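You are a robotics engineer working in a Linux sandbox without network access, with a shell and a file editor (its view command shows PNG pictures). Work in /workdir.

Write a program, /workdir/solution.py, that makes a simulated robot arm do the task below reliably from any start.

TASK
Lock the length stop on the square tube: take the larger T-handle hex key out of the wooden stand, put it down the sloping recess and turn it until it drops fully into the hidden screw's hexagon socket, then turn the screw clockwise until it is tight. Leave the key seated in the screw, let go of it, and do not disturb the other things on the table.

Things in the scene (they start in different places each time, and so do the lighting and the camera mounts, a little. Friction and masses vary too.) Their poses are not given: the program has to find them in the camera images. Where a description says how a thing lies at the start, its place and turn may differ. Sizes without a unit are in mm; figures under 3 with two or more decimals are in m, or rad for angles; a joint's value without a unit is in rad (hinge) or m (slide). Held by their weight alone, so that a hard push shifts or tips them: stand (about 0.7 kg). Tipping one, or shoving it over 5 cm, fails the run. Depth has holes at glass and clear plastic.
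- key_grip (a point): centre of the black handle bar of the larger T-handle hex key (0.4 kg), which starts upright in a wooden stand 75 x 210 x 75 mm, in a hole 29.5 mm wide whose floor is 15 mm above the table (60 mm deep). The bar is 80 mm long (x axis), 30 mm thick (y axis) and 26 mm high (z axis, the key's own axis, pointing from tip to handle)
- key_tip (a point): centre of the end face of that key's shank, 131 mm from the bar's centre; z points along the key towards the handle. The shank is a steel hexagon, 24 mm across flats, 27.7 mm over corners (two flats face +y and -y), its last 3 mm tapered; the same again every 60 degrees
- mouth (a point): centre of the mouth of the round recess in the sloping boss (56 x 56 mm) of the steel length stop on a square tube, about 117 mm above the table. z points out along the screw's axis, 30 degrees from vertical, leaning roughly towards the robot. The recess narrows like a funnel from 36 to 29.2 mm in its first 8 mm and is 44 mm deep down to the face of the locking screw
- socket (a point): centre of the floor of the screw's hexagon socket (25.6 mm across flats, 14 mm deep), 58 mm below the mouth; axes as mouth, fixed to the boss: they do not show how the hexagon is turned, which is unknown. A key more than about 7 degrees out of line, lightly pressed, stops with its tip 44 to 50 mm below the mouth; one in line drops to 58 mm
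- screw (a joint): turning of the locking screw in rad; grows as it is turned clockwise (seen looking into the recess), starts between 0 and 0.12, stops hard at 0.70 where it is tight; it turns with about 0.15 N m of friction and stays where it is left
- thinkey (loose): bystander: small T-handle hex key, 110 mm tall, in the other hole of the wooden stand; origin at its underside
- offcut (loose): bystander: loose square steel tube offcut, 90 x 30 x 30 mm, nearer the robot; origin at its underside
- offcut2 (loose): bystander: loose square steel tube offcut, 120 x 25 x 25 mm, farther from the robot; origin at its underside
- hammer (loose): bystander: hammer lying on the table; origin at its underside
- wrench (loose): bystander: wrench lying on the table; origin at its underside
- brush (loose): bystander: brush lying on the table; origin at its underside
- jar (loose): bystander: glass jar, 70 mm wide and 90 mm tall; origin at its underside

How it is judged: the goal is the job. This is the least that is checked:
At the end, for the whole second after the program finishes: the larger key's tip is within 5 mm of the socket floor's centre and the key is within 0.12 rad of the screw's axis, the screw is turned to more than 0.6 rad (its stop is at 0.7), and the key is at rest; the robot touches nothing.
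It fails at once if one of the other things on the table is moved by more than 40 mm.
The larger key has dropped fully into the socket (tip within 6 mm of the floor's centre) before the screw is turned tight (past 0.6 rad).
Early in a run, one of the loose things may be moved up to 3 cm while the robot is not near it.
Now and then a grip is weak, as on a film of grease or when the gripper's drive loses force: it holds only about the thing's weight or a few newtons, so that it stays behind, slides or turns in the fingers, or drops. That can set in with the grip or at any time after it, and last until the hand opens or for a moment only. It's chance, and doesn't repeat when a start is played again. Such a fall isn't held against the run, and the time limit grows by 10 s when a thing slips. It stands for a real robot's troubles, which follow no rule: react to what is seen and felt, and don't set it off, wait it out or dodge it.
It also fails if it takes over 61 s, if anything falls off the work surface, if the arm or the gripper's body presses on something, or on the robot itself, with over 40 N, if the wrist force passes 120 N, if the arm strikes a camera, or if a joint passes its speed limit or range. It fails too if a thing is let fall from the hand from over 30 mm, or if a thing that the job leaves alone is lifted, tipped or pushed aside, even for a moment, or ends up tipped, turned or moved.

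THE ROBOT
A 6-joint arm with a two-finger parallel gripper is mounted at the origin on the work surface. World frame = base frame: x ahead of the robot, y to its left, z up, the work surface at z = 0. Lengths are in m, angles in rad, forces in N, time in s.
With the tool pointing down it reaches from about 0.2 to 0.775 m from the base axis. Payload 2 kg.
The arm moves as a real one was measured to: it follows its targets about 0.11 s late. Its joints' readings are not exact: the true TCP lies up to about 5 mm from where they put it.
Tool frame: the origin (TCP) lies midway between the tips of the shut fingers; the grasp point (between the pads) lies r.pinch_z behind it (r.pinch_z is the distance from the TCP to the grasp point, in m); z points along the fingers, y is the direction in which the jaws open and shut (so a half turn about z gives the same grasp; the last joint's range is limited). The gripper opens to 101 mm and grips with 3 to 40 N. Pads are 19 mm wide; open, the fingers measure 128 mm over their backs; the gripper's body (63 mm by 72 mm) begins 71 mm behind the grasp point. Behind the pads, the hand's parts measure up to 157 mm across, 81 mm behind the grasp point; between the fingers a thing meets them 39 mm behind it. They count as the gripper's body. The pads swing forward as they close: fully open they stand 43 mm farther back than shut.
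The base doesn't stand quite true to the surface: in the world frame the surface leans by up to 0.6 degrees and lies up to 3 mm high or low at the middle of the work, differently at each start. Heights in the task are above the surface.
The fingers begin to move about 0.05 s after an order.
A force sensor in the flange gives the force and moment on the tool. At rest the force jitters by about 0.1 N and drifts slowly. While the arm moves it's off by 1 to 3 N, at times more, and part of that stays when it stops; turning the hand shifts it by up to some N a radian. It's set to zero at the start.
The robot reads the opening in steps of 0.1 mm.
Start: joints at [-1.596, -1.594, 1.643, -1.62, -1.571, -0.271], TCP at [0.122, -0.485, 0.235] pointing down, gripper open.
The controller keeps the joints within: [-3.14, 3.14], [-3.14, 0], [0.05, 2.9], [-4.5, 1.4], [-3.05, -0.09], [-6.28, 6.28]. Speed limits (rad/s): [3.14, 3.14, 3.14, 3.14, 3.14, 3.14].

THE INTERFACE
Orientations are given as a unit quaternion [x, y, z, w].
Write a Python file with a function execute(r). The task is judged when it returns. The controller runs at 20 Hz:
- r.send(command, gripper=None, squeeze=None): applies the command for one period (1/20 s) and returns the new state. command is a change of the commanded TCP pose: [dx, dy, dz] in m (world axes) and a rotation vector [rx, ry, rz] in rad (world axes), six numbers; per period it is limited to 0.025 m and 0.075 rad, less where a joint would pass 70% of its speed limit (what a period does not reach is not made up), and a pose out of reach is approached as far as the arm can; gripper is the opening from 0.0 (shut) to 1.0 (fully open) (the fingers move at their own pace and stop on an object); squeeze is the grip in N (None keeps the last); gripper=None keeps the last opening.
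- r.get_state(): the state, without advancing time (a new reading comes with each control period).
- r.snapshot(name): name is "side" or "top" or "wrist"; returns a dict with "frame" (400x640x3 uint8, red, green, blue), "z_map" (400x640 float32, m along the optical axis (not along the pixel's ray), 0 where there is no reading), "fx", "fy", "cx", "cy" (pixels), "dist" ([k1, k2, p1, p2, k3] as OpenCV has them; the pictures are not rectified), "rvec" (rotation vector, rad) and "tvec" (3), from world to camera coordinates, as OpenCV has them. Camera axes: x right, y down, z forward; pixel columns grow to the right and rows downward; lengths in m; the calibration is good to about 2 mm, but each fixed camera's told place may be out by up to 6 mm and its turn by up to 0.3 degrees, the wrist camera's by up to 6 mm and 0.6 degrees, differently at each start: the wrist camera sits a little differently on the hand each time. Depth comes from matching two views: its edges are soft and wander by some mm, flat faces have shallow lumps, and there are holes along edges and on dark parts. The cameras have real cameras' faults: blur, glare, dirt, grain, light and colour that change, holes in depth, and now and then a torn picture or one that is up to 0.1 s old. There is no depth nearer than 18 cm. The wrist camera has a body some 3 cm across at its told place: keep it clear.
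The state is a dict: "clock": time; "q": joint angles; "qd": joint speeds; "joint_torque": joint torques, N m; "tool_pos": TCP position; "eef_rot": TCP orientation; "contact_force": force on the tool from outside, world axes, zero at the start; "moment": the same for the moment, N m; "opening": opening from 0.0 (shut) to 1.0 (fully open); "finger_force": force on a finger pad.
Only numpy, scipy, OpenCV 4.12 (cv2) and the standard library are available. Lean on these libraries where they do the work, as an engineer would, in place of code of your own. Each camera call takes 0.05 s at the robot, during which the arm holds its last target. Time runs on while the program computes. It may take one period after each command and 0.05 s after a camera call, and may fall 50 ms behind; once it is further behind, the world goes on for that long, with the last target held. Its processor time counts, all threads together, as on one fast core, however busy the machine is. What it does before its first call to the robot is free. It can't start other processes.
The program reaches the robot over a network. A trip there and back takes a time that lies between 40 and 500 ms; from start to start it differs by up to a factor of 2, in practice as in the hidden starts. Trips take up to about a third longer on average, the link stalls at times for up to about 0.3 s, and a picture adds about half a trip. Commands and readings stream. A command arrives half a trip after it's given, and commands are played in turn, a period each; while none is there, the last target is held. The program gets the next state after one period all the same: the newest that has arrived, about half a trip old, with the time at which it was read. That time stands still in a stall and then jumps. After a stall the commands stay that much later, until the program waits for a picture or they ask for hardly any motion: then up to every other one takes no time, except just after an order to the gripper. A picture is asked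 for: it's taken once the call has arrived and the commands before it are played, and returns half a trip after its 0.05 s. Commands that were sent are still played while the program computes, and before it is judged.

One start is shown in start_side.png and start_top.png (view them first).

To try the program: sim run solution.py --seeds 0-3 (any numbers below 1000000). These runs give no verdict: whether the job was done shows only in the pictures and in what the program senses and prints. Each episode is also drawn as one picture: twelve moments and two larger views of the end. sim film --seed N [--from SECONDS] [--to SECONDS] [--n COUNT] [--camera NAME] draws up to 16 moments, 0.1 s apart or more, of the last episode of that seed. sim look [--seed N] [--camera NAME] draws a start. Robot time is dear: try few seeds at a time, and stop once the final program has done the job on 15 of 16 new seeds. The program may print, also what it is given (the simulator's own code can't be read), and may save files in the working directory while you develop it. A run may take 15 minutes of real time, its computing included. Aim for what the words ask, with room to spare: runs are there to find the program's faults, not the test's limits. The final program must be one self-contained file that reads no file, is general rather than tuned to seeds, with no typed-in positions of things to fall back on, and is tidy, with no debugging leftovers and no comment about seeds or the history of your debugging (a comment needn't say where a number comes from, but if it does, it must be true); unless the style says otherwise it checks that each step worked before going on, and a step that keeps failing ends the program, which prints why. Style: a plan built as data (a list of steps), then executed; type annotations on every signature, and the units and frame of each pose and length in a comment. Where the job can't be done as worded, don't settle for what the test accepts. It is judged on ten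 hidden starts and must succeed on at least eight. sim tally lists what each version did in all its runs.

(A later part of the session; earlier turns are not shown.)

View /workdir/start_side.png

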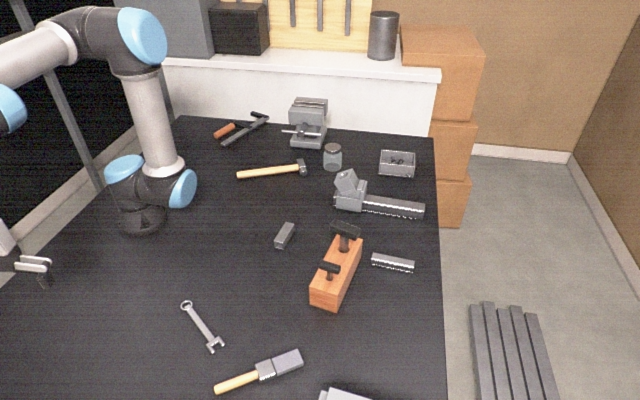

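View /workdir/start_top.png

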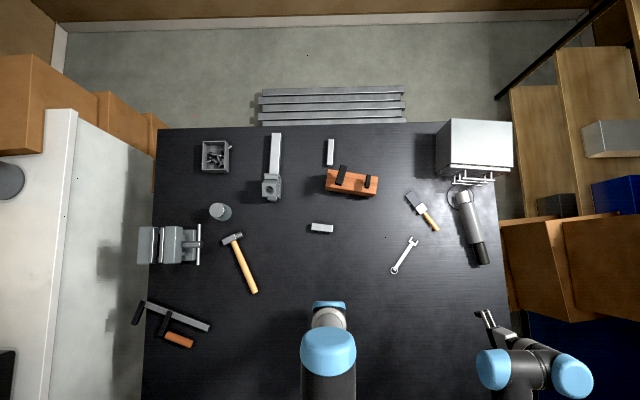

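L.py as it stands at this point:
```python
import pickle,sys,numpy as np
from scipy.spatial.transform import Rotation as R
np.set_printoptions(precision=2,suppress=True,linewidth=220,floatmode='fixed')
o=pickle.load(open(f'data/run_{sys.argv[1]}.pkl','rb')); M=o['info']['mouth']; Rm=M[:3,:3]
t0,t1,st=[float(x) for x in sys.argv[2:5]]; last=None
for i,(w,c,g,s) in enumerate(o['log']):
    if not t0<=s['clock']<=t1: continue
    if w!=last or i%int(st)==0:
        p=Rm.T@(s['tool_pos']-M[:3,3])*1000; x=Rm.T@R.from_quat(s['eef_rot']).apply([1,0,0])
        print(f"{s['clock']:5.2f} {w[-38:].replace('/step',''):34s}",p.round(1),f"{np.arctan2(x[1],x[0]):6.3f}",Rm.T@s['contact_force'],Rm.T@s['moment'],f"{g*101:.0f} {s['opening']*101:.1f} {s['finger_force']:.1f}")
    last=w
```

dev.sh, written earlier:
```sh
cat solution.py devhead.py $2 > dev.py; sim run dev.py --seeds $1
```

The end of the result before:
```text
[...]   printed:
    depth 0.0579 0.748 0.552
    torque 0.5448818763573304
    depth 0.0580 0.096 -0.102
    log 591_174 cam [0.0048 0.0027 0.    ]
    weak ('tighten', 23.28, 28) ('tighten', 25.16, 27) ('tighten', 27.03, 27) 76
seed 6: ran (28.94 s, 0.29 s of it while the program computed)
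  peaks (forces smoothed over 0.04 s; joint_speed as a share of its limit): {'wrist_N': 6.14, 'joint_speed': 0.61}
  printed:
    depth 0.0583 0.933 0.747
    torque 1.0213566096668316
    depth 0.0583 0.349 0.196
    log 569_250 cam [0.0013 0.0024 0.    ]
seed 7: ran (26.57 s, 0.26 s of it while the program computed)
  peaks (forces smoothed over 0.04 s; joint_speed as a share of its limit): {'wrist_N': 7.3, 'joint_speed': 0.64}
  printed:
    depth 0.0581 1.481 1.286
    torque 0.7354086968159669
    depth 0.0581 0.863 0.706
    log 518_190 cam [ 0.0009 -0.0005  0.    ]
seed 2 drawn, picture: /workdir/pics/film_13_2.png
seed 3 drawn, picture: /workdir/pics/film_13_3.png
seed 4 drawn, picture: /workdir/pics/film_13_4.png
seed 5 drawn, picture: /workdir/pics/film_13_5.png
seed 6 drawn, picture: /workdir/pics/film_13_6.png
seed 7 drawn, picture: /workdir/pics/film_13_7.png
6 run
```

```bash
cd /workdir; python3 L.py 627_238 14 23.5 2 | cut -c1-6,18-; cat > S.py <<'E'
import pickle,glob,sys,numpy as np
from scipy.spatial.transform import Rotation as R
for f in sorted(glob.glob('data/run_*.pkl')):
    if len(sys.argv)>1 and not any(a in f for a in sys.argv[1:]): continue
    o=pickle.load(open(f,'rb')); L=[s for w,c,g,s in o['log'] if w.startswith('find_socket/turn')]
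    print(f[9:16],' '.join('%.1f'%s['finger_force'] for s in L[::3]))
    L=[s for w,c,g,s in o['log'] if w.startswith('insert_key/creep')]
    if L: print('   ins moment',np.round(np.array([s['moment']-L[0]['moment'] for s in L[-5:]]).mean(0)@o['info']['mouth'][:3,:3],2))
E
python3 S.py
```

```text
14.05 ravel                   [ -2.10  10.10 160.60]  1.617 [ 1.90  0.41 -2.27] [-0.14 -1.01  0.01] 0 29.0 36.5
14.10 ravel                   [ -0.50   5.60 159.70]  1.598 [ 1.67  0.77 -2.72] [-0.18 -1.19  0.02] 0 29.0 36.5
14.18 ravel                   [  0.90   1.30 157.70]  1.581 [ 2.46  0.79 -1.65] [-0.17 -1.42  0.03] 0 29.0 36.5
14.24 ettle/wait              [  1.20   0.30 156.30]  1.576 [ 3.76  1.41 -2.12] [-0.09 -1.52  0.03] 0 29.0 36.5
14.30 ettle/wait              [  1.30  -0.00 155.30]  1.574 [ 2.87 -0.02 -1.81] [-0.03 -1.64  0.03] 0 29.0 36.5
14.38 ettle/wait              [  1.20  -0.00 154.70]  1.572 [ 2.41  1.48 -2.00] [-0.02 -1.63  0.04] 0 29.0 36.5
14.50 creep                   [  0.70   0.00 154.60]  1.572 [ 2.17  1.71 -2.08] [-0.02 -1.60  0.03] 0 29.0 36.5
14.60 creep                   [  0.60   0.10 154.50]  1.571 [ 2.02  0.97 -1.35] [ 0.00 -1.61  0.03] 0 29.0 36.5
14.69 creep                   [  0.50   0.00 152.70]  1.571 [ 1.96  1.48 -2.06] [-0.00 -1.58  0.03] 0 29.0 36.5
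14.80 creep                   [  0.60   0.10 149.10]  1.571 [ 3.48  1.61 -1.71] [-0.01 -1.61  0.03] 0 29.0 36.5
14.89 creep                   [  0.60   0.10 146.00]  1.571 [ 2.19  0.91 -1.85] [-0.01 -1.60  0.03] 0 29.0 36.5
14.99 creep                   [  0.60   0.10 142.50]  1.571 [ 2.98  1.29 -1.25] [-0.01 -1.61  0.03] 0 29.0 36.5
15.08 creep                   [  0.60   0.10 139.30]  1.571 [ 3.29  0.77 -1.23] [-0.00 -1.61  0.03] 0 29.0 36.5
15.19 creep                   [  0.60   0.10 135.60]  1.571 [ 3.02  0.99 -1.58] [-0.01 -1.62  0.04] 0 29.0 36.5
15.29 creep                   [  0.60   0.10 132.10]  1.571 [ 2.49  1.12 -1.68] [-0.01 -1.59  0.03] 0 29.0 36.5
15.39 creep                   [  0.60   0.10 128.70]  1.571 [ 1.67  1.38 -1.12] [-0.00 -1.62  0.03] 0 29.0 36.5
15.50 creep                   [  0.60   0.10 124.90]  1.571 [ 2.76  0.53 -0.85] [ 0.00 -1.62  0.03] 0 29.0 36.5
15.60 creep                   [  0.60   0.10 121.50]  1.571 [ 2.77  1.30 -1.15] [ 0.00 -1.61  0.03] 0 29.0 36.5
15.69 creep                   [  0.60   0.10 118.30]  1.571 [ 2.20  1.24 -1.56] [-0.02 -1.60  0.05] 0 29.0 36.5
15.79 creep                   [  0.60   0.10 114.90]  1.571 [ 3.03  0.90 -0.87] [-0.01 -1.59  0.05] 0 29.0 36.5
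15.89 creep                   [  0.60   0.10 111.40]  1.571 [ 1.91  0.51 -1.30] [-0.01 -1.62  0.03] 0 29.0 36.5
16.00 creep                   [  0.60   0.10 107.60]  1.571 [ 2.14  2.04 -0.94] [-0.01 -1.62  0.04] 0 29.0 36.5
16.08 creep                   [  0.60   0.10 104.70]  1.571 [ 2.58  0.97 -1.33] [ 0.00 -1.61  0.03] 0 29.0 36.5
16.19 creep                   [  0.60   0.10 101.00]  1.571 [ 1.58  0.63 -2.07] [ 0.00 -1.61  0.02] 0 29.0 36.5
16.29 creep                   [ 0.60  0.10 97.60]  1.571 [ 1.90  1.24 -2.37] [-0.02 -1.60  0.04] 0 29.0 36.5
16.39 creep                   [ 0.60  0.10 94.10]  1.571 [ 2.44  1.96 -2.28] [-0.01 -1.60  0.03] 0 29.0 36.5
16.49 creep                   [ 0.60  0.10 90.60]  1.571 [ 1.65  1.92 -2.05] [-0.00 -1.61  0.03] 0 29.0 36.5
16.60 creep                   [ 0.60  0.10 86.90]  1.571 [ 2.90  1.38 -1.17] [-0.01 -1.61  0.04] 0 29.0 36.5
16.68 creep                   [ 0.60  0.10 84.00]  1.571 [ 3.04  1.67 -2.25] [-0.02 -1.61  0.04] 0 29.0 36.5
16.79 creep                   [ 0.60  0.10 80.20]  1.571 [ 2.68  2.15 -2.22] [-0.01 -1.59  0.04] 0 29.0 36.5
16.79 settle/wait             [ 0.60  0.10 80.20]  1.571 [ 2.68  2.15 -2.22] [-0.01 -1.59  0.04] 0 29.0 36.5
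17.00 settle/wait             [ 0.70  0.20 73.90]  1.571 [ 2.40  1.64 -3.44] [ 0.00 -1.60  0.04] 0 29.0 36.5
17.10 settle/wait             [ 0.60  0.10 72.50]  1.571 [ 2.55  0.40 -2.44] [-0.01 -1.58  0.03] 0 29.0 36.5
17.14 /wait                   [ 0.70  0.10 72.00]  1.571 [ 3.01  1.03 -2.42] [-0.00 -1.62  0.03] 32 29.0 36.5
17.19 /wait                   [ 0.70  0.10 71.70]  1.571 [ 3.00  1.38 -2.21] [ 0.01 -1.60  0.04] 32 29.0 36.5
17.29 /wait                   [ 0.30  0.10 71.80]  1.571 [1.63 1.18 0.43] [ 0.03 -1.05  0.04] 32 31.9 0.2
17.40 /wait                   [ 0.10  0.00 71.90]  1.571 [1.73 1.02 0.83] [-0.02 -1.01  0.02] 32 32.0 0.2
17.50 /wait                   [ 0.10  0.00 72.00]  1.571 [1.36 1.03 0.59] [-0.02 -1.01  0.03] 32 32.0 0.2
17.58 /wait                   [ 0.10  0.00 71.90]  1.571 [1.49 1.21 0.90] [-0.01 -1.01  0.02] 32 32.0 0.2
17.69 /wait                   [ 0.10  0.00 71.90]  1.571 [1.52 1.15 0.76] [-0.01 -1.01  0.04] 32 32.0 0.2
17.79 /wait                   [ 0.10  0.00 72.00]  1.571 [1.48 1.17 0.84] [-0.01 -1.01  0.03] 32 32.0 0.2
17.84 /turn_clockwise/creep   [ 0.10  0.00 72.00]  1.571 [1.54 0.96 0.82] [-0.01 -1.01  0.04] 32 32.0 0.2
17.90 /turn_clockwise/creep   [ 0.10  0.00 72.00]  1.571 [1.70 0.97 0.85] [-0.01 -1.01  0.03] 32 32.0 0.2
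18.00 /turn_clockwise/creep   [ 0.10  0.00 71.90]  1.566 [1.13 1.18 0.86] [ 0.04 -1.02  0.04] 32 32.0 0.2
18.10 /turn_clockwise/creep   [ 0.10  0.00 72.00]  1.542 [1.35 0.97 1.10] [ 0.06 -1.07  0.04] 32 32.0 0.2
18.18 /turn_clockwise/creep   [ 0.10  0.00 71.90]  1.518 [0.45 1.20 1.17] [ 0.07 -1.08  0.03] 32 32.0 0.3
18.30 /turn_clockwise/creep   [ 0.10  0.00 71.90]  1.484 [1.40 0.97 1.50] [ 0.08 -1.09  0.05] 32 32.0 0.3
18.40 /turn_clockwise/creep   [ 0.10  0.00 71.90]  1.454 [1.67 1.66 1.02] [ 0.06 -1.10  0.04] 32 32.0 0.3
18.50 /turn_clockwise/creep   [ 0.10  0.00 71.90]  1.424 [1.85 0.53 0.62] [ 0.06 -1.10  0.05] 32 32.0 0.3
18.60 /turn_clockwise/creep   [ 0.10  0.00 71.90]  1.394 [1.97 1.41 0.40] [ 0.04 -1.09  0.06] 32 32.0 0.3
18.70 /turn_clockwise/creep   [ 0.10  0.00 71.90]  1.364 [0.95 2.23 1.38] [ 0.02 -1.09  0.05] 32 32.0 0.3
18.80 /turn_clockwise/creep   [ 0.10  0.00 71.90]  1.334 [1.18 0.83 1.21] [ 0.01 -1.09  0.05] 32 32.0 0.3
18.90 /turn_clockwise/creep   [ 0.10  0.00 71.90]  1.304 [1.97 1.22 0.56] [ 0.04 -1.08  0.05] 32 32.0 0.3
18.97 /turn_clockwise/creep   [ 0.10  0.00 71.90]  1.284 [2.27 0.79 0.67] [ 0.06 -1.10  0.05] 32 32.0 0.3
18.97 /turn_clockwise/creep   [ 0.10  0.00 71.90]  1.284 [2.27 0.79 0.67] [ 0.06 -1.10  0.05] 32 32.0 0.3
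19.20 /turn_clockwise/creep   [ 0.20  0.00 71.90]  1.230 [2.34 1.60 0.75] [ 0.06 -1.09  0.04] 32 32.0 0.3
19.29 /turn_clockwise/creep   [ 0.10  0.00 71.90]  1.219 [1.69 1.81 0.71] [ 0.05 -1.11  0.06] 32 32.0 0.3
19.40 /turn_clockwise/creep   [ 0.10  0.00 71.90]  1.191 [1.97 2.29 0.44] [ 0.03 -1.09  0.08] 32 32.0 0.3
19.50 /turn_clockwise/creep   [ 0.20  0.00 71.90]  1.161 [ 1.82  1.67 -0.09] [ 0.04 -1.10  0.06] 32 32.0 0.4
19.60 /turn_clockwise/creep   [ 0.20  0.00 71.90]  1.132 [2.40 2.29 1.14] [ 0.00 -1.11  0.06] 32 32.0 0.4
19.69 /turn_clockwise/creep   [ 0.20  0.00 71.90]  1.104 [2.38 2.77 0.21] [-0.02 -1.11  0.07] 32 32.0 0.4
19.80 /turn_clockwise/creep   [ 0.20  0.00 71.90]  1.072 [2.10 1.64 0.59] [-0.03 -1.10  0.07] 32 32.0 0.4
19.89 /turn_clockwise/creep   [ 0.20  0.00 71.90]  1.044 [3.06 1.67 0.09] [-0.02 -1.09  0.06] 32 32.0 0.4
20.00 /turn_clockwise/creep   [ 0.20  0.00 71.90]  1.012 [ 2.66  2.13 -0.22] [-0.03 -1.10  0.06] 32 32.0 0.4
20.09 /turn_clockwise/creep   [ 0.20  0.00 71.90]  0.984 [3.04 2.08 0.48] [-0.04 -1.11  0.09] 32 32.0 0.4
20.20 /turn_clockwise/creep   [ 0.20  0.00 71.90]  0.952 [3.16 1.39 0.41] [-0.03 -1.13  0.09] 32 32.0 0.5
20.30 /turn_clockwise/creep   [ 0.20  0.00 71.90]  0.922 [2.78 2.26 0.42] [-0.04 -1.12  0.09] 32 32.0 0.5
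20.40 /turn_clockwise/creep   [ 0.20  0.00 71.90]  0.892 [ 2.32  1.70 -0.25] [-0.03 -1.12  0.08] 32 32.0 0.5
20.50 /turn_clockwise/creep   [ 0.20  0.00 71.90]  0.862 [ 2.79  1.33 -0.13] [-0.03 -1.13  0.07] 32 32.0 0.6
20.60 /turn_clockwise/creep   [ 0.30  0.10 71.80]  0.832 [ 2.72  1.44 -0.42] [-0.03 -1.13  0.10] 32 32.0 0.9
20.69 /turn_clockwise/creep   [ 0.20  0.00 71.90]  0.804 [2.70 1.36 0.06] [-0.11 -1.06  0.07] 32 32.0 0.3
20.79 /turn_clockwise/creep   [ 0.10 -0.00 72.00]  0.774 [3.15 1.28 0.95] [-0.03 -1.08  0.06] 32 32.0 0.2
20.90 /turn_clockwise/creep   [ 0.10  0.00 71.90]  0.742 [3.16 2.84 1.63] [-0.04 -1.12  0.08] 32 32.0 0.3
21.00 /turn_clockwise/creep   [ 0.20 -0.00 71.90]  0.712 [2.77 1.33 1.23] [-0.03 -1.12  0.07] 32 32.0 0.3
21.10 /turn_clockwise/creep   [ 0.20 -0.00 71.90]  0.682 [3.01 0.84 0.65] [-0.01 -1.15  0.06] 32 32.0 0.3
21.20 /turn_clockwise/creep   [ 0.20 -0.00 71.90]  0.652 [4.13 2.43 1.67] [-0.05 -1.15  0.09] 32 32.0 0.3
21.30 /turn_clockwise/creep   [ 0.20  0.00 71.90]  0.622 [3.81 1.21 0.44] [-0.02 -1.11  0.08] 32 32.0 0.3
21.40 /turn_clockwise/creep   [ 0.10  0.00 71.90]  0.592 [3.58 2.08 0.43] [-0.05 -1.09  0.08] 32 32.0 0.2
21.49 /turn_clockwise/creep   [ 0.10 -0.00 72.00]  0.565 [2.96 2.59 1.09] [-0.07 -1.10  0.09] 32 32.0 0.3
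21.59 /turn_clockwise/creep   [ 0.10 -0.00 72.00]  0.535 [3.54 2.49 1.04] [-0.04 -1.10  0.08] 32 32.0 0.2
21.69 /turn_clockwise/creep   [ 0.10 -0.00 72.00]  0.505 [3.12 2.12 2.09] [-0.06 -1.11  0.06] 32 32.0 0.2
21.80 /turn_clockwise/creep   [ 0.10 -0.00 72.00]  0.472 [3.28 2.12 0.68] [-0.08 -1.05  0.06] 32 32.0 0.2
21.89 /turn_clockwise/creep   [ 0.10 -0.00 72.00]  0.445 [2.20 2.94 0.97] [-0.06 -1.07  0.07] 32 32.0 0.2
22.00 /turn_clockwise/creep   [ 0.10 -0.00 72.00]  0.412 [2.81 2.55 0.51] [-0.07 -1.07  0.08] 32 32.0 0.2
22.09 /turn_clockwise/creep   [ 0.10 -0.00 72.00]  0.385 [2.61 2.04 0.73] [-0.08 -1.03  0.07] 32 32.0 0.2
22.19 /turn_clockwise/creep   [ 0.10 -0.00 72.00]  0.355 [3.85 0.93 1.76] [-0.06 -1.01  0.08] 32 32.0 0.2
22.30 /turn_clockwise/creep   [ 0.10 -0.00 72.00]  0.322 [3.45 1.72 1.13] [-0.06 -0.99  0.08] 32 32.0 0.1
22.40 /turn_clockwise/creep   [ 0.10 -0.00 72.00]  0.292 [2.85 2.76 1.34] [-0.08 -0.99  0.06] 32 32.0 0.1
22.50 /turn_clockwise/creep   [ 0.10 -0.00 72.00]  0.262 [4.14 2.34 0.49] [-0.14 -0.95  0.08] 32 32.0 0.3
22.60 /turn_clockwise/creep   [ 0.10 -0.00 72.00]  0.232 [3.95 3.30 0.44] [-0.08 -0.95  0.09] 32 32.0 0.1
22.69 /turn_clockwise/creep   [ 0.10 -0.00 72.00]  0.205 [3.60 1.54 0.94] [-0.10 -0.99  0.07] 32 32.0 0.2
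22.78 d/wait                  [ 0.10 -0.00 72.00]  0.177 [4.34 1.58 2.32] [-0.12 -1.01  0.09] 101 32.0 0.2
22.89 d/wait                  [ 0.10 -0.00 72.00]  0.145 [4.01 1.89 1.66] [-0.13 -1.03  0.07] 101 32.0 0.2
23.00 d/wait                  [ 0.10 -0.00 72.00]  0.113 [4.24 1.78 2.01] [-0.12 -0.98  0.09] 101 32.0 0.3
23.10 d/travel                [ 0.00 -0.00 72.00]  0.093 [3.82 1.75 1.86] [-0.06 -0.92  0.08] 101 39.2 0.1
23.20 d/travel                [ 0.00  0.00 72.00]  0.088 [3.53 1.85 2.16] [-0.03 -0.87  0.08] 101 51.8 0.0
23.28 d/travel                [ 0.00 -0.00 72.00]  0.088 [3.69 1.99 2.53] [-0.02 -0.87  0.08] 101 62.5 0.0
23.40 d/travel                [ 0.20  0.10 73.30]  0.087 [3.89 1.36 1.25] [-0.01 -0.87  0.06] 101 77.3 0.0
23.50 d/travel                [ 0.30  0.10 81.40]  0.087 [3.46 2.17 1.28] [-0.02 -0.85  0.07] 101 89.0 0.0
518_190 0.4 0.4 0.5 0.5 0.7 0.7 2.3
   ins moment [0.04 0.93 0.  ]
520_096 0.4 0.4 0.4 0.4 0.4 0.4 0.4 0.4 0.3 0.3 0.3 0.3 0.3 0.3 0.2 0.3 0.3 0.3 0.3 0.4 1.7
   ins moment [-0.3   0.05  0.  ]
569_250 0.2 0.2 0.2 0.3 0.3 0.4 0.4 0.4 0.3 0.3 0.4 0.5 0.5 0.5 0.6 0.4 0.4 0.6 2.4
   ins moment [0.22 0.36 0.01]
587_175 0.4 0.5 0.5 0.5 0.6 2.1
   ins moment [-0.1   0.02 -0.  ]
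591_174 0.2 0.2 0.3 0.3 0.3 0.3 0.3 0.3 0.3 0.4 0.4 0.4 0.4 0.3 0.3 0.3 0.0 0.2 0.2 0.3 0.3 0.3 1.7
   ins moment [0.04 0.01 0.03]
610_098 0.3 0.3 0.3 0.3 0.4 0.3 0.4 0.4 0.4 0.6 0.5 1.6
   ins moment [-0.45  0.35  0.02]
627_238 0.2 0.2 0.3 0.3 0.3 0.3 0.3 0.3 0.3 0.3 0.3 0.4 0.4 0.4 0.4 0.4 0.5 0.5 0.8 0.3 0.3 0.3 0.3 0.3 0.3 0.2 0.2 0.2 0.2 0.2 0.1 0.3 0.1
   ins moment [0.   0.   0.01]
648_112 0.2 0.3 0.3 0.3 0.3 0.3 0.3 0.3 0.3 0.3 0.3 0.4 0.4 0.4 0.3 0.3 0.4 0.4 2.1 3.0
   ins moment [ 0.24  0.3  -0.02]
```

```bash
cd /workdir; cat > solution.py <<'E'
"""Lock the length stop: take the large T-handle key, seat it in the screw and tighten.

Lengths are in m, angles in rad, forces in N, torques in N m and times in s. The frames:
  world  the robot's base, z up
  tool   origin at the TCP, z along the fingers, y the way the jaws move
  key    origin at the centre of the bar's top face, x along the bar, z from tip to handle
  mouth  origin at the centre of the recess's mouth, z out along the screw, x down the slope
The plan is the list PLAN at the end of the file.
"""
from collections import Counter
from collections.abc import Callable
from dataclasses import dataclass, field
from enum import Enum, auto
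from functools import lru_cache
from typing import Any

import cv2
import numpy as np
from scipy.optimize import least_squares
from scipy.spatial import KDTree
from scipy.spatial.transform import RigidTransform as Pose
from scipy.spatial.transform import Rotation
from scipy.special import expit

Array = np.ndarray
Outline = Callable[[Array, Array], Array]
Condition = Callable[[], bool]

# The things.
BAR_LENGTH, BAR_WIDTH, BAR_HEIGHT = 0.080, 0.030, 0.026  # m, along key x, y and z
SHANK_FLATS = 0.024       # m, along key y
KEY_LENGTH = 0.144        # m along key -z, from the bar's top face to the tip
KEY_WEIGHT = 3.9          # N
BAR_TOP = 0.159           # m above the table, with the key in the stand
BOSS_WIDTH = 0.056        # m, along mouth x and y
MOUTH_RADIUS = 0.018      # m, about mouth z
MOUTH_HEIGHT = 0.117      # m above the table
SLOPE = np.radians(30)    # rad, of mouth z from the vertical
SOCKET_DEPTH = 0.058      # m along mouth -z, of the socket's floor
ENGAGED_DEPTH = 0.052     # m along mouth -z; only a key in line with the socket gets this deep

# The robot.
PERIOD = 0.05             # s
MAX_SHIFT = 0.024         # m per period, world
MAX_TURN = 0.072          # rad per period, world
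FULL_OPENING = 0.101      # m, along tool y
NEAREST, REACH = 0.25, 0.85  # m from world z: the ring in which things are looked for

# The way the job is done.
VIEW_RANGE = 0.055        # m along tool z, from the TCP to a face that is being measured
CLEAR_OPENING = 0.060     # m along tool y, fingers well clear of the bar's sides
GRIP_DEPTH = 0.031        # m along tool -z, from the TCP to the top face of a bar gripped by its sides
END_GRIP_DEPTH = 0.026    # m along tool -z, from the TCP to the centre of a bar gripped by its ends
END_GRIP_SLANT = np.radians(60)  # rad, between the fingers and a key gripped by the bar's ends
CARRY_HEIGHT = 0.155      # m above the table, of the carried key's tip
HOVER = 0.042             # m along mouth z, of the tip before it goes in
INSERT_DEPTH = 0.042      # m along mouth -z, of the tip just short of the screw
SQUEEZE = 40.0            # N
PRESS = 8.0               # N along mouth -z, while the socket is sought
PRESS_GAIN = 0.0005       # m/s along mouth -z, per N that is missing from PRESS
TURN_RATE = 0.27          # rad/s about mouth z
STOP_TORQUE = 0.45        # N m about mouth z, at which the hand stops turning
TIGHT_TORQUE = 0.33       # N m about mouth z, over twice the screw's friction
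TRIES = 4                 # of any one step

UP = np.array([0.0, 0.0, 1.0])  # world


class StepFailed(Exception):
    """A step's check did not hold."""


def require(condition: bool, reason: str) -> None:
    if not condition:
        raise StepFailed(reason)


def never() -> bool:
    return False


# ---------------------------------------------------------------- geometry

def shift(x: float = 0.0, y: float = 0.0, z: float = 0.0) -> Pose:
    """A translation in m, along the axes of the frame in which it is applied."""
    return Pose.from_translation([x, y, z])


def turn(axis: str, angle: float) -> Pose:
    """A rotation in rad, about an axis of the frame in which it is applied."""
    return Pose.from_rotation(Rotation.from_euler(axis, angle))


def axis_of(pose: Pose, axis: str) -> Array:
    """One of the pose's unit axes, in its parent frame."""
    return pose.as_matrix()[:3, "xyz".index(axis)]


def frame(origin: Array, z: Array, x: Array) -> Pose:
    """The pose at origin (m) with this z axis and its x axis as near to x as can be; all in one frame."""
    rotation, _ = Rotation.align_vectors([z / np.linalg.norm(z), x], [[0, 0, 1], [1, 0, 0]], [np.inf, 1])
    return Pose.from_components(origin, rotation)


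def heading(vector: Array) -> float:
    """The vector's direction about its frame's z, in rad from x."""
    return float(np.arctan2(vector[1], vector[0]))


def facing(face: Pose, distance: float) -> Pose:
    """The tool's pose (world) pointing at a face (world) from a distance (m) along the face's z."""
    return face * shift(z=distance) * turn("x", np.pi)


def half_turned(key: Pose, axis: str, towards: Array) -> Pose:
    """Of the key's two equivalent poses (world), the one with this axis nearer to towards (world)."""
    return key if axis_of(key, axis) @ towards >= 0 else key * turn("z", np.pi)


def sloping(origin: Array, lean: float) -> Pose:
    """The mouth's pose (world) at origin (m, world), leaning towards lean (rad about world z)."""
    return shift(*origin) * turn("z", lean) * turn("y", SLOPE)


def tip_of(key: Pose) -> Array:
    """The key's tip (m), in the frame that its pose is given in."""
    return key.apply([0, 0, -KEY_LENGTH])


def bar_outline(x: Array, y: Array) -> Array:
    """Signed distance (m, negative inside) from the edge of the bar's top face; key frame."""
    bevel = 0.001  # m, along key x and y
    return np.maximum(abs(x) - BAR_LENGTH / 2, abs(y) - BAR_WIDTH / 2) + bevel


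def boss_outline(x: Array, y: Array) -> Array:
    """Signed distance (m, negative inside) from the edges of the boss's face; mouth frame."""
    return np.maximum(np.maximum(abs(x), abs(y)) - BOSS_WIDTH / 2, MOUTH_RADIUS - np.hypot(x, y))


def key_distance(points: Array) -> Array:
    """Signed distance (m, negative inside) of points (m, key frame) from the key's surface."""
    x, y, z = abs(points[:, 0]), abs(points[:, 1]), points[:, 2]
    bar = np.max([x - BAR_LENGTH / 2, y - BAR_WIDTH / 2, z, -z - BAR_HEIGHT], axis=0)
    hexagon = np.maximum(y, (y + np.sqrt(3) * x) / 2) - SHANK_FLATS / 2
    return np.minimum(bar, np.max([hexagon, z, -z - KEY_LENGTH], axis=0))


# ---------------------------------------------------------------- seeing

@dataclass(frozen=True)
class Cloud:
    """The readings of one depth picture."""
    points: Array  # m, world, N x 3
    eye: Array     # m, world, the camera's place


@lru_cache
def pixel_rays(shape: tuple[int, int], fx: float, fy: float, cx: float, cy: float,
               distortion: tuple[float, ...]) -> Array:
    """Each pixel's ray in the camera's frame, scaled to z = 1."""
    pixels = np.dstack(np.meshgrid(np.arange(shape[1]), np.arange(shape[0]))).astype(np.float32)
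    matrix = np.array([[fx, 0, cx], [0, fy, cy], [0, 0, 1]])
    flat = cv2.undistortPoints(pixels.reshape(-1, 1, 2), matrix, np.array(distortion))
    return cv2.convertPointsToHomogeneous(flat).reshape(*shape, 3)


def to_cloud(shot: dict[str, Any]) -> Cloud:
    depth = shot["z_map"]  # m, along camera z
    rays = pixel_rays(depth.shape, shot["fx"], shot["fy"], shot["cx"], shot["cy"], tuple(shot["dist"]))
    camera = Pose.from_components(np.ravel(shot["tvec"]), Rotation.from_rotvec(np.ravel(shot["rvec"]))).inv()
    points = cv2.transform(rays * depth[..., None], camera.as_matrix()[:3])
    return Cloud(points[depth > 0].astype(float), camera.translation)


def layer(cloud: Cloud, low: float, high: float) -> Array:
    """The points (m, world) within reach between two heights (m, world z)."""
    points = cloud.points[(cloud.points[:, 2] > low) & (cloud.points[:, 2] < high)]
    radius = np.hypot(points[:, 0], points[:, 1])
    return points[(radius > NEAREST) & (radius < REACH)]


def clusters(points: Array) -> list[Array]:
    """The points (m, world) in groups that hang together as seen from above, without the specks."""
    cell = 0.004  # m, along world x and y
    cells = tuple(((points[:, :2] + REACH) / cell).astype(int).T)
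    grid = np.zeros((int(2 * REACH / cell) + 1,) * 2, np.uint8)
    grid[cells] = 1
    labels = cv2.connectedComponents(cv2.dilate(grid, np.ones((3, 3), np.uint8)))[1][cells]
    return [points[labels == label] for label in np.flatnonzero(np.bincount(labels) >= 25)]


@dataclass(frozen=True)
class Top:
    """The top of a thing, in the frame of the points that it was made from."""
    points: Array  # m, N x 3
    centre: Array  # m, x and y
    size: Array    # m: length, width and the height z
    angle: float   # rad about z, of the long side


def top_of(points: Array) -> Top:
    height = np.percentile(points[:, 2], 80)
    top = points[abs(points[:, 2] - height) < 0.022]
    _, axes = cv2.PCACompute(top[:, :2].copy(), None)
    low, high = np.percentile(top[:, :2] @ axes.T, [2, 98], axis=0)
    return Top(top, (low + high) / 2 @ axes, np.r_[high - low, height], heading(axes[0]))


def spot(cloud: Cloud, table: float, size: list[float]) -> Top | None:
    """The top (world) most like size (m: length, width, height above the table, which is at world z table)."""
    slack = np.array([0.025, 0.020, 0.014])  # m, as size
    tops = [top_of(group) for group in clusters(layer(cloud, table + 0.104, table + 0.19))]
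    misfits = [np.linalg.norm((top.size - [0, 0, table] - size) / slack) for top in tops]
    return tops[int(np.argmin(misfits))] if min(misfits, default=np.inf) < 1.2 else None


def spot_mouth(cloud: Cloud, table: float) -> Pose | None:
    """The rough pose (world) of the mouth; table is in m, world z."""
    top = spot(cloud, table, [BOSS_WIDTH, BOSS_WIDTH * np.cos(SLOPE), MOUTH_HEIGHT + 0.006])
    if top is None:
        return None
    downhill = -fit_plane(top.points - [*top.centre, 0], 0.003)
    return sloping(np.r_[top.centre, table + MOUTH_HEIGHT], heading(downhill))


def spot_standing_key(cloud: Cloud, table: float) -> Pose | None:
    """The rough pose (world) of the key if it is in the stand; table is in m, world z."""
    top = spot(cloud, table, [BAR_LENGTH - 0.005, BAR_WIDTH, BAR_TOP])
    return None if top is None else shift(*top.centre, top.size[2]) * turn("z", top.angle)


def spot_inserted_key(cloud: Cloud, mouth: Pose) -> Pose | None:
    """The rough pose (world) of the key if it is in the recess under this mouth (world)."""
    local = mouth.inv().apply(cloud.points)
    local = local[(np.hypot(local[:, 0], local[:, 1]) < 0.055) & (local[:, 2] > 0.07) & (local[:, 2] < KEY_LENGTH)]
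    if len(local) < 50:
        return None
    top = top_of(local)
    return mouth * shift(*top.centre, top.size[2]) * turn("z", top.angle)


def spot_fallen_key(cloud: Cloud, before: Cloud, table: float) -> Pose | None:
    """The rough pose (world, y up) of a key that lies where there was nothing before; table is in m, world z."""
    points = layer(cloud, table + 0.012, table + 0.17)
    gaps, _ = KDTree(layer(before, table - 0.02, table + 0.19)).query(points)
    for group in sorted(clusters(points[gaps > 0.010]), key=len, reverse=True):
        _, axes = cv2.PCACompute(group, None)
        along, across = axes[:2] @ (group - group.mean(axis=0)).T
        if abs(np.ptp(along) - KEY_LENGTH) < 0.035 and abs(np.ptp(across) - BAR_LENGTH) < 0.030:
            handle = axes[0] * np.sign(along @ abs(across))
            origin = group.mean(axis=0) + handle * np.percentile(along * (handle @ axes[0]), 99)
            return half_turned(frame(origin, handle, axes[1]), "y", UP) * shift(y=-SHANK_FLATS / 2)
    return None


def fit_plane(points: Array, scatter: float) -> Array:
    """(a, b, c) of z = a x + b y + c through points (m, any frame), discounting those beyond scatter (m)."""
    terms = np.c_[points[:, :2], np.ones(len(points))]

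    def misfit(plane: Array) -> Array:
        return terms @ plane - points[:, 2]

    return least_squares(misfit, [0, 0, np.median(points[:, 2])], loss="cauchy", f_scale=scatter,
                         x_scale=[1, 1, 0.02], ftol=1e-4).x


def outline_misfit(slide: Array, outline: Outline, spots: Array, on_face: Array, blur: float) -> Array:
    """How far each spot (m, face frame) disagrees with the outline slid by (x m, y m, rad) and blurred (m)."""
    cos, sin = np.cos(slide[2]), np.sin(slide[2])
    x, y = (spots - slide[:2]).T
    return expit(-outline(cos * x + sin * y, cos * y - sin * x) / blur) - on_face


def fit_face(cloud: Cloud, face: Pose, outline: Outline, name: str) -> Pose:
    """Refine the pose (world) of a flat face of known outline. Holes in the depth count for nothing."""
    rays = cloud.points[::3] - cloud.eye
    sight = face.translation - cloud.eye
    ahead = rays @ sight / np.linalg.norm(rays, axis=1)
    points = cloud.points[::3][sight @ sight - ahead ** 2 < 0.075 ** 2]
    for band, blur in [(0.020, 0.003), (0.004, 0.001), (0.003, 0.001)]:  # m, along the face's z and across it
        local = face.inv().apply(points)
        inner = local[(outline(local[:, 0], local[:, 1]) < -0.003) & (abs(local[:, 2]) < band)]
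        require(len(inner) > 60, f"too little of the {name} has depth")
        a, b, c = fit_plane(inner, 0.001)
        face = face * frame(np.array([0, 0, c]), np.array([-a, -b, 1]), np.array([1, 0, 0]))
        local, eye = face.inv().apply(points), face.inv().apply(cloud.eye)
        spots = (eye + (local - eye) * (eye[2] / (eye[2] - local[:, 2:])))[:, :2]
        used = (local[:, 2] < 0.004) & (outline(*spots.T) < 0.012)
        on_face = local[used, 2] > -0.0025
        fit = least_squares(outline_misfit, np.zeros(3), x_scale=[0.001, 0.001, 0.03], ftol=1e-4,
                            args=(outline, spots[used], on_face, blur))
        face = face * shift(*fit.x[:2]) * turn("z", fit.x[2])
    require(np.sum(abs(fit.fun) > 0.75) < 0.15 * on_face.sum(), f"what is seen is not shaped like the {name}")
    return face


def key_misfit(twist: Array, points: Array) -> Array:
    """key_distance of points (m, key frame) after a small motion (rad, m) of theirs."""
    return key_distance(Pose.from_exp_coords(twist).apply(points))


def fit_fallen_key(cloud: Cloud, key: Pose) -> Pose:
    """Refine the pose (world, y up) of a lying key from the points on its upper half."""
    for band in (0.018, 0.008, 0.004):  # m from the key's surface
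        local = key.inv().apply(cloud.points[::5])
        local = local[(key_distance(local) < band) & (local[:, 1] > 0)]
        require(len(local) > 300, "too little of the fallen key has depth")
        fit = least_squares(key_misfit, np.zeros(6), loss="cauchy", f_scale=band / 3,
                            x_scale=[0.03] * 3 + [0.001] * 3, ftol=1e-4, args=(local,))
        key = key * Pose.from_exp_coords(fit.x).inv()
    require(np.mean(abs(fit.fun) < 0.002) > 0.75, "what lies there is not shaped like the key")
    return key


# ---------------------------------------------------------------- moving

class Arm:
    """The robot, with what it was last ordered to do."""

    def __init__(self, robot: Any) -> None:
        self.robot = robot
        self.state: dict[str, Any] = robot.get_state()
        self.target = self.pose()    # tool in world
        self.fingers = FULL_OPENING  # m, along tool y

    def pose(self) -> Pose:
        """The tool's pose (world) in the newest reading."""
        return Pose.from_components(self.state["tool_pos"], Rotation.from_quat(self.state["eef_rot"]))

    def opening(self) -> float:
        """The gap between the pads (m, along tool y) in the newest reading."""
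        return self.state["opening"] * FULL_OPENING

    def step(self, goal: Pose) -> None:
        """Order one period's way towards goal (tool in world)."""
        move = goal.translation - self.target.translation
        spin = (goal.rotation * self.target.rotation.inv()).as_rotvec()
        share = 1 / max(1, np.linalg.norm(move) / MAX_SHIFT, np.linalg.norm(spin) / MAX_TURN)
        self.state = self.robot.send(np.r_[move, spin] * share, self.fingers / FULL_OPENING, SQUEEZE)
        self.target = Pose.from_components(self.target.translation + move * share,
                                           Rotation.from_rotvec(spin * share) * self.target.rotation)

    def wait(self, seconds: float, until: Condition = never) -> bool:
        """Hold still for up to so many seconds; tell whether until() came true."""
        for _ in range(round(seconds / PERIOD)):
            if until():
                return True
            self.step(self.target)
        return until()

    def arrived(self) -> bool:
        gap = self.target.inv() * self.pose()
        return np.linalg.norm(gap.translation) < 0.0015 and gap.rotation.magnitude() < 0.008

    def travel(self, *goals: Pose, speed: float = 0.28, overlap: float = 0.35, until: Condition = never) -> None:
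        """Move smoothly by way of goals (tool in world) at a mean speed (m/s), or stop when until() comes true.

        Each leg starts up to overlap seconds before the last one ends.
        """
        start, legs, begin, end = self.target, [], 0.0, 0.0
        for before, after in zip((start, *goals), goals):
            move = after.translation - before.translation
            spin = (before.rotation.inv() * after.rotation).as_rotvec()
            duration = max(0.4, np.linalg.norm(move) / speed, np.linalg.norm(spin) / 0.9)
            begin = max((begin + end) / 2, end - overlap, end - duration)
            legs.append((begin, duration, move, spin))
            end = begin + duration
        for time in np.arange(1, np.ceil(end / PERIOD) + 1) * PERIOD:
            if until():
                return
            position, rotation = start.translation, start.rotation
            for begin, duration, move, spin in legs:
                part = np.clip((time - begin) / duration, 0, 1)
                part = part * part * (3 - 2 * part)
                position, rotation = position + part * move, rotation * Rotation.from_rotvec(part * spin)
            self.step(Pose.from_components(position, rotation))

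    def settle(self) -> None:
        """Wait for the free arm to be at its target, making up any way that the controller cut short."""
        if not self.wait(1.5, self.arrived):
            goal, self.target = self.target, self.pose()
            self.travel(goal, speed=0.1)
            if not self.wait(1.5, self.arrived):
                self.target = self.pose()
                raise StepFailed("the arm cannot get there")

    def open(self, width: float) -> None:
        """Open the fingers to width (m, along tool y)."""
        self.fingers = width
        require(self.wait(2.5, lambda: self.opening() > width - 0.003), "the fingers do not open")

    def look(self, camera: str) -> Cloud:
        """A depth picture, taken once the arm has stopped."""
        self.settle()
        self.wait(0.15)
        shot = self.robot.snapshot(camera)
        self.state = self.robot.get_state()
        return to_cloud(shot)


# ---------------------------------------------------------------- what is known

class Key(Enum):
    """Where the key is."""
    LOST = auto()
    IN_STAND = auto()
    FALLEN = auto()
    CARRIED = auto()
    INSERTED = auto()
    SEATED = auto()


@dataclass
class Job:
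    arm: Arm
    where: Key = Key.IN_STAND
    scene: Cloud | None = None                          # as first seen from above
    table: float = 0.0                                  # m, world z
    mouth: Pose = field(default_factory=Pose.identity)  # mouth in world
    key: Pose = field(default_factory=Pose.identity)    # key in world, as last seen
    held: Pose = field(default_factory=Pose.identity)   # key in tool, as last gripped
    held_width: float = 0.0                             # m along tool y, of the bar; 0 with the hand empty
    camera_error: Array = field(default_factory=lambda: np.zeros(3))  # m, tool frame
    free_thrust: float = 0.0                            # N, thrust() with the key hanging free in the hand

    def wrist_cloud(self) -> Cloud:
        """A wrist picture, with the camera's mounting error taken out."""
        cloud = self.arm.look("wrist")
        error = self.arm.target.rotation.apply(self.camera_error)  # m, world
        return Cloud(cloud.points - error, cloud.eye - error)

    def holding(self) -> bool:
        return self.held_width > 0 and abs(self.arm.opening() - self.held_width) < 0.004

    def thrust(self) -> float:
        """The force reading (N) along mouth z."""
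        return self.arm.state["contact_force"] @ axis_of(self.mouth, "z")

    def torque(self) -> float:
        """The moment reading (N m) about mouth z; it grows as clockwise turning is resisted."""
        return self.arm.state["moment"] @ axis_of(self.mouth, "z")

    def mean(self, reading: Callable[[], float]) -> float:
        """A reading, averaged over a few periods at rest."""
        values = []
        for _ in range(3):
            self.arm.wait(PERIOD)
            values.append(reading())
        return float(np.mean(values))

    def depth(self, key: Pose) -> float:
        """How far (m, along mouth -z) the tip of a key at this pose (world) is below the mouth."""
        return -self.mouth.inv().apply(tip_of(key))[2]

    def centred(self, depth: float, bar: Array) -> Pose:
        """The key's pose (world) on the screw's axis, its tip at depth (m, along mouth -z), its bar along bar (world)."""
        return frame(self.mouth.apply([0, 0, KEY_LENGTH - depth]), axis_of(self.mouth, "z"), bar)

    def above(self, tool: Pose) -> Pose:
        """The tool's pose (world) raised, if need be, so that the open hand clears everything."""
        return shift(z=max(0.0, self.table + BAR_TOP + 0.07 - tool.translation[2])) * tool

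    def feed(self, advance: float, angle: float) -> None:
        """For one period move the hand in by advance (m, along mouth -z) and turn it by angle (rad about mouth z)."""
        self.arm.step(self.mouth * shift(z=-advance) * turn("z", angle) * self.mouth.inv() * self.arm.target)

    def grip(self, tool: Pose, width: float) -> None:
        """Bring the tool to this pose (world) and close the fingers on the bar, which is width (m) across there."""
        arm = self.arm
        arm.fingers = min(FULL_OPENING, width + CLEAR_OPENING - BAR_WIDTH)
        arm.travel(tool, speed=0.10)
        arm.settle()
        self.free_thrust = self.thrust() - KEY_WEIGHT * np.cos(SLOPE)
        self.held, self.held_width, arm.fingers = tool.inv() * self.key, width, 0.0
        firm = arm.wait(1.6, lambda: arm.state["finger_force"] > 0.8 * SQUEEZE)
        require(self.holding(), "the fingers did not close on the bar")
        require(firm, "the grip is weak")

    def let_go(self) -> None:
        """Open the hand and draw it back, if it was closed."""
        if self.held_width > 0:
            self.arm.open(min(FULL_OPENING, self.held_width + CLEAR_OPENING - BAR_WIDTH))
            self.held_width, self.arm.fingers = 0.0, FULL_OPENING
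            self.arm.travel(self.arm.target * shift(z=-0.07), speed=0.14)


# ---------------------------------------------------------------- the steps

def survey(job: Job) -> None:
    """Find the table, the boss and the key roughly, from above."""
    job.scene = job.arm.look("top")
    job.table = float(np.median(layer(job.scene, -0.02, 0.02)[:, 2]))
    mouth, key = spot_mouth(job.scene, job.table), spot_standing_key(job.scene, job.table)
    require(mouth is not None, "the boss is not to be seen")
    require(key is not None, "the large key is not to be seen")
    job.mouth, job.key = mouth, key


def measure_mouth(job: Job) -> None:
    """Measure the mouth from two turns of the hand; what they disagree by is the wrist camera's error."""
    arm = job.arm
    views = [facing(job.mouth * turn("z", angle), VIEW_RANGE) for angle in (np.pi, np.pi / 2)]  # world
    arm.travel(job.above(views[0]), views[0])
    first = fit_face(arm.look("wrist"), job.mouth, boss_outline, "boss")
    arm.travel(views[1])
    second = fit_face(arm.look("wrist"), first, boss_outline, "boss")
    change = (views[0].as_matrix() - views[1].as_matrix())[:3, :2]
    error = np.r_[np.linalg.lstsq(change, first.translation - second.translation)[0], 0]  # m, tool
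    require(np.linalg.norm(error) < 0.013, "two views of the boss disagree")
    both = Rotation.concatenate([first.rotation, second.rotation]).mean()
    require(abs(np.arccos(both.apply(UP)[2]) - SLOPE) < 0.06, "the face seen does not slope like the boss")
    origin = np.mean([face.translation - view.rotation.apply(error)
                      for face, view in zip((first, second), views)], axis=0)  # m, world
    job.mouth = sloping(origin, heading(both.apply([np.cos(SLOPE), 0, np.sin(SLOPE)])))
    job.camera_error = error


def find_lost_key(job: Job) -> None:
    """Draw the arm out of the top camera's way and see where the key has got to."""
    arm = job.arm
    job.let_go()
    outward = arm.target.translation * [1, 1, 0] / np.linalg.norm(arm.target.translation[:2])  # world
    arm.travel(job.above(arm.target), frame(0.33 * outward + 0.30 * UP, -UP, outward))
    cloud = arm.look("top")
    sightings = {Key.INSERTED: spot_inserted_key(cloud, job.mouth),
                 Key.IN_STAND: spot_standing_key(cloud, job.table),
                 Key.FALLEN: spot_fallen_key(cloud, job.scene, job.table)}
    found = [(where, key) for where, key in sightings.items() if key is not None]
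    require(len(found) > 0, "the key is not to be seen")
    job.where, job.key = found[0]


def take_from_stand(job: Job) -> None:
    """Measure the upright key from close by and grip its bar by the sides."""
    job.let_go()
    view = facing(half_turned(job.key, "x", axis_of(job.mouth, "y")), VIEW_RANGE)  # world
    job.arm.travel(job.above(job.arm.target), job.above(view), view)
    cloud = job.wrist_cloud()
    rough = spot_standing_key(cloud, job.table)
    bar = fit_face(cloud, job.key if rough is None else rough, bar_outline, "key's bar")
    job.key = half_turned(frame(bar.translation, UP, axis_of(bar, "x")), "x", axis_of(view, "x"))
    job.grip(facing(job.key, -GRIP_DEPTH), BAR_WIDTH)
    job.where = Key.CARRIED


def end_grip(key: Pose) -> Pose:
    """The tool's pose (world) for gripping a lying key (world, y up) by the ends of its bar."""
    return (key * shift(z=-BAR_HEIGHT / 2) * turn("x", np.pi - END_GRIP_SLANT) * turn("z", -np.pi / 2)
            * shift(z=END_GRIP_DEPTH))


def take_fallen(job: Job) -> None:
    """Measure the lying key from close by and grip its bar by the ends, slanting so that it can be raised."""
    job.let_go()
    job.where = Key.LOST
    view = end_grip(job.key) * shift(x=0.04, z=-0.12)  # world
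    job.arm.travel(job.above(view), view)
    cloud = job.wrist_cloud()
    job.key = fit_fallen_key(cloud, job.key)
    tool = end_grip(job.key)
    others = layer(cloud, job.table + 0.012, job.table + 0.19)
    x, y, z = abs(tool.inv().apply(others[key_distance(job.key.inv().apply(others)) > 0.006]) - [0, 0, -0.2]).T
    in_the_way = ((x < 0.014) & (y < 0.066) & (z < 0.18)) | ((x < 0.038) & (y < 0.082) & (z < 0.13))
    require(in_the_way.sum() < 150 and axis_of(tool, "z")[2] < -0.6, "the key lies where the hand cannot get at it")
    job.arm.travel(tool * shift(z=-0.07))
    job.grip(tool, BAR_LENGTH)
    job.where = Key.CARRIED


def carry(job: Job) -> None:
    """Lift the key and bring it over the mouth, keeping its bar level so that it does not swing in the fingers."""
    arm, to_tool = job.arm, job.held.inv()

    def dropped() -> bool:
        return not job.holding()

    job.where = Key.LOST
    lifted = shift(z=job.table + CARRY_HEIGHT - tip_of(job.key)[2]) * job.key  # key in world
    hover = job.centred(-HOVER, axis_of(job.mouth, "y"))                       # key in world
    swing = turn("z", heading(axis_of(hover, "x")) - heading(axis_of(lifted, "x")))
    over = Pose.from_components(np.r_[hover.translation[:2], lifted.translation[2]], (swing * lifted).rotation)
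    arm.travel(lifted * to_tool, speed=0.14, until=dropped)
    arm.travel(over * to_tool, hover * to_tool, overlap=0.55, until=dropped)
    arm.settle()
    require(job.holding(), "the key has left the fingers")
    job.where = Key.CARRIED


def insert(job: Job) -> None:
    """Put the key down the recess as far as the screw; if it lands on the rim, try to either side."""
    arm = job.arm
    job.where = Key.LOST
    job.free_thrust = job.thrust()
    hover = arm.target * job.held  # key in world
    for aside in (0.0, 0.006, -0.006, 0.012, -0.012):  # m along key x, the way it can turn in the fingers
        if aside:
            arm.travel(job.centred(-0.025, axis_of(hover, "x")) * shift(x=aside) * job.held.inv(), speed=0.1)
        while job.depth(arm.target * job.held) < INSERT_DEPTH and job.holding():
            job.feed(0.035 * PERIOD, 0.0)
            if job.thrust() - job.free_thrust > 12.0:
                arm.travel(shift(*0.002 * axis_of(job.mouth, "z")) * arm.pose())
                break
        arm.wait(1.0, arm.arrived)
        require(job.holding(), "the key has left the fingers")
        if job.depth(arm.target * job.held) > 0.012:
            job.where = Key.INSERTED
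            return
    raise StepFailed("the key does not go down the recess")


def inspect(job: Job) -> None:
    """Let go of the key in the recess and measure how it sits."""
    arm = job.arm
    job.let_go()
    view = facing(job.centred(SOCKET_DEPTH, axis_of(arm.target, "x")), VIEW_RANGE + 0.003)  # world
    arm.travel(view)
    cloud = job.wrist_cloud()
    rough = spot_inserted_key(cloud, job.mouth)
    if rough is None:
        job.where = Key.LOST
        raise StepFailed("the key is not in the recess")
    job.key = fit_face(cloud, rough, bar_outline, "key's bar")
    job.where = Key.SEATED if job.depth(job.key) > SOCKET_DEPTH - 0.003 else Key.INSERTED
    print("depth %.4f %.3f" % (job.depth(job.key), heading(axis_of(job.mouth.inv() * job.key, "x"))))


def regrip(job: Job) -> None:
    """Grip the key in the recess by the sides of its bar, the hand on the screw's axis."""
    bar = axis_of(half_turned(job.key, "x", job.mouth.rotation.apply([-0.4, 1, 0])), "x")  # world
    job.key = job.centred(job.depth(job.key), bar)
    if bar @ axis_of(job.arm.target, "x") < np.cos(0.35):
        job.arm.travel(facing(job.key, 0.03))
    job.grip(facing(job.key, -GRIP_DEPTH), BAR_WIDTH)


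def find_socket(job: Job) -> None:
    """Press lightly and turn until the key drops in. Anticlockwise, so that friction cannot tighten the screw."""
    arm, turned, rest = job.arm, 0.0, job.torque()  # rad and N m, about mouth z
    for _ in range(round(12.0 / PERIOD)):
        press, depth = job.thrust() - job.free_thrust, job.depth(arm.pose() * job.held)
        pressing = press > PRESS / 2
        at_floor = depth > SOCKET_DEPTH + 0.003 or (depth > SOCKET_DEPTH - 0.003 and pressing)
        if at_floor or turned > np.radians(80) or rest - job.torque() > STOP_TORQUE or not job.holding():
            break
        angle = TURN_RATE * PERIOD if pressing and depth < ENGAGED_DEPTH else 0.0
        job.feed(PRESS_GAIN * (PRESS - press) * PERIOD, angle)
        turned += angle


def confirm_seated(job: Job) -> None:
    inspect(job)
    require(job.where is Key.SEATED, f"the key's tip is only {job.depth(job.key) * 1000:.0f} mm down")


def tighten(job: Job) -> None:
    """Turn clockwise until the screw stops the key. The torque that goes when the hand opens is the proof."""
    arm, rest = job.arm, job.mean(job.torque)
    for _ in range(round(2.0 / TURN_RATE / PERIOD)):
        if job.torque() - rest > STOP_TORQUE or not job.holding():
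            break
        job.feed(0.0, -TURN_RATE * PERIOD)
    arm.wait(0.5, arm.arrived)
    strained = job.mean(job.torque)
    arm.open(CLEAR_OPENING)
    torque = strained - job.mean(job.torque)
    print("torque %.2f" % torque)
    require(torque > TIGHT_TORQUE, f"the screw resisted with only {torque:.2f} N m")


# ---------------------------------------------------------------- the plan

@dataclass(frozen=True)
class Step:
    name: str
    action: Callable[[Job], None]
    when: tuple[Key, ...]  # the step is passed over unless the key is in one of these states
    retry_from: str        # the step to go back to if it fails
    unless_in_grip: bool = False  # also passed over if the bar is gripped by its sides already


IN_RECESS = (Key.INSERTED, Key.SEATED)
PLAN = [
    Step("survey", survey, (Key.IN_STAND,), "survey"),
    Step("measure the mouth", measure_mouth, (Key.IN_STAND,), "measure the mouth"),
    Step("find the lost key", find_lost_key, (Key.LOST,), "find the lost key"),
    Step("take the key from the stand", take_from_stand, (Key.IN_STAND,), "find the lost key"),
    Step("take the fallen key", take_fallen, (Key.FALLEN,), "find the lost key"),
    Step("carry the key", carry, (Key.CARRIED,), "find the lost key"),
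    Step("put the key down the recess", insert, (Key.CARRIED,), "find the lost key"),
    Step("see how the key sits", inspect, IN_RECESS, "find the lost key", unless_in_grip=True),
    Step("grip the key anew", regrip, (Key.INSERTED,), "see how the key sits", unless_in_grip=True),
    Step("find the socket", find_socket, (Key.INSERTED,), "see how the key sits"),
    Step("see that the key is seated", confirm_seated, (Key.INSERTED,), "find the lost key"),
    Step("grip the seated key", regrip, (Key.SEATED,), "see how the key sits"),
    Step("tighten the screw", tighten, (Key.SEATED,), "see how the key sits"),
    Step("let go and see that the key stays seated", confirm_seated, (Key.SEATED,), "find the lost key"),
]


def execute(r: Any) -> None:
    job = Job(Arm(r))
    names = [step.name for step in PLAN]
    failures: Counter[str] = Counter()
    index, retrying = 0, False
    while index < len(PLAN):
        step = PLAN[index]
        index += 1
        in_grip = job.held_width == BAR_WIDTH and not retrying
        if job.where not in step.when or (step.unless_in_grip and in_grip):
            continue
        try:
            step.action(job)
            retrying = False
        except StepFailed as failure:
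            failures[step.name] += 1
            print(f"{job.arm.state['clock']:.1f} s, {step.name}: {failure}")
            if failures[step.name] == TRIES:
                print(f"Giving up: '{step.name}' failed {TRIES} times.")
                return
            index, retrying = names.index(step.retry_from), True
    print(f"Done: the screw is tight and the key's tip is {job.depth(job.key) * 1000:.1f} mm below the mouth.")
E
python3 - <<'E'
import sys; sys.path.insert(0,'/workdir')
from solution import *
np.set_printoptions(precision=3,suppress=True)
k=frame(np.array([.6,0,.015]),np.array([-1.,0,0]),np.array([0,-1.,0])); k=half_turned(k,'y',UP); print(k.as_matrix()); print(end_grip(k).as_matrix())
E
bash dev.sh 2,8,9
```

```text
[[ 0.     0.    -1.     0.6  ]
 [-1.     0.    -0.     0.   ]
 [ 0.     1.     0.     0.015]
 [ 0.     0.     0.     1.   ]]
[[ 0.866  0.     0.5    0.626]
 [ 0.    -1.    -0.     0.   ]
 [ 0.5    0.    -0.866 -0.008]
 [ 0.     0.     0.     1.   ]]
seed 2: ran (39.61 s, 0.55 s of it while the program computed)
  peaks (forces smoothed over 0.04 s; joint_speed as a share of its limit): {'wrist_N': 16.56, 'joint_speed': 0.6}
  printed:
    depth 0.0583 2.149
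    torque 0.97
    depth 0.0582 1.390
    Done: the screw is tight and the key's tip is 58.2 mm below the mouth.
    log 627_238 cam [-0.0034  0.0025  0.    ]
    weak ('carry', 10.98, 31) ('carry', 11.03, 28) ('carry', 11.03, 28) 2
seed 8: ran (32.4 s, 0.56 s of it while the program computed)
  peaks (forces smoothed over 0.04 s; joint_speed as a share of its limit): {'wrist_N': 18.94, 'joint_speed': 0.63}
  printed:
    depth 0.0581 1.576
    torque 1.03
    depth 0.0582 0.856
    Done: the screw is tight and the key's tip is 58.2 mm below the mouth.
    log 495_313 cam [-0.     -0.0008  0.    ]
seed 9: ran (33.76 s, 0.65 s of it while the program computed)
  peaks (forces smoothed over 0.04 s; joint_speed as a share of its limit): {'wrist_N': 13.73, 'joint_speed': 0.42}
  printed:
    depth 0.0579 1.973
    torque 0.88
    depth 0.0580 1.214
    Done: the screw is tight and the key's tip is 58.0 mm below the mouth.
    log 540_204 cam [0.0017 0.0035 0.    ]
seed 2 drawn, picture: /workdir/pics/film_16_2.png
seed 8 drawn, picture: /workdir/pics/film_16_8.png
seed 9 drawn, picture: /workdir/pics/film_16_9.png
3 run
```

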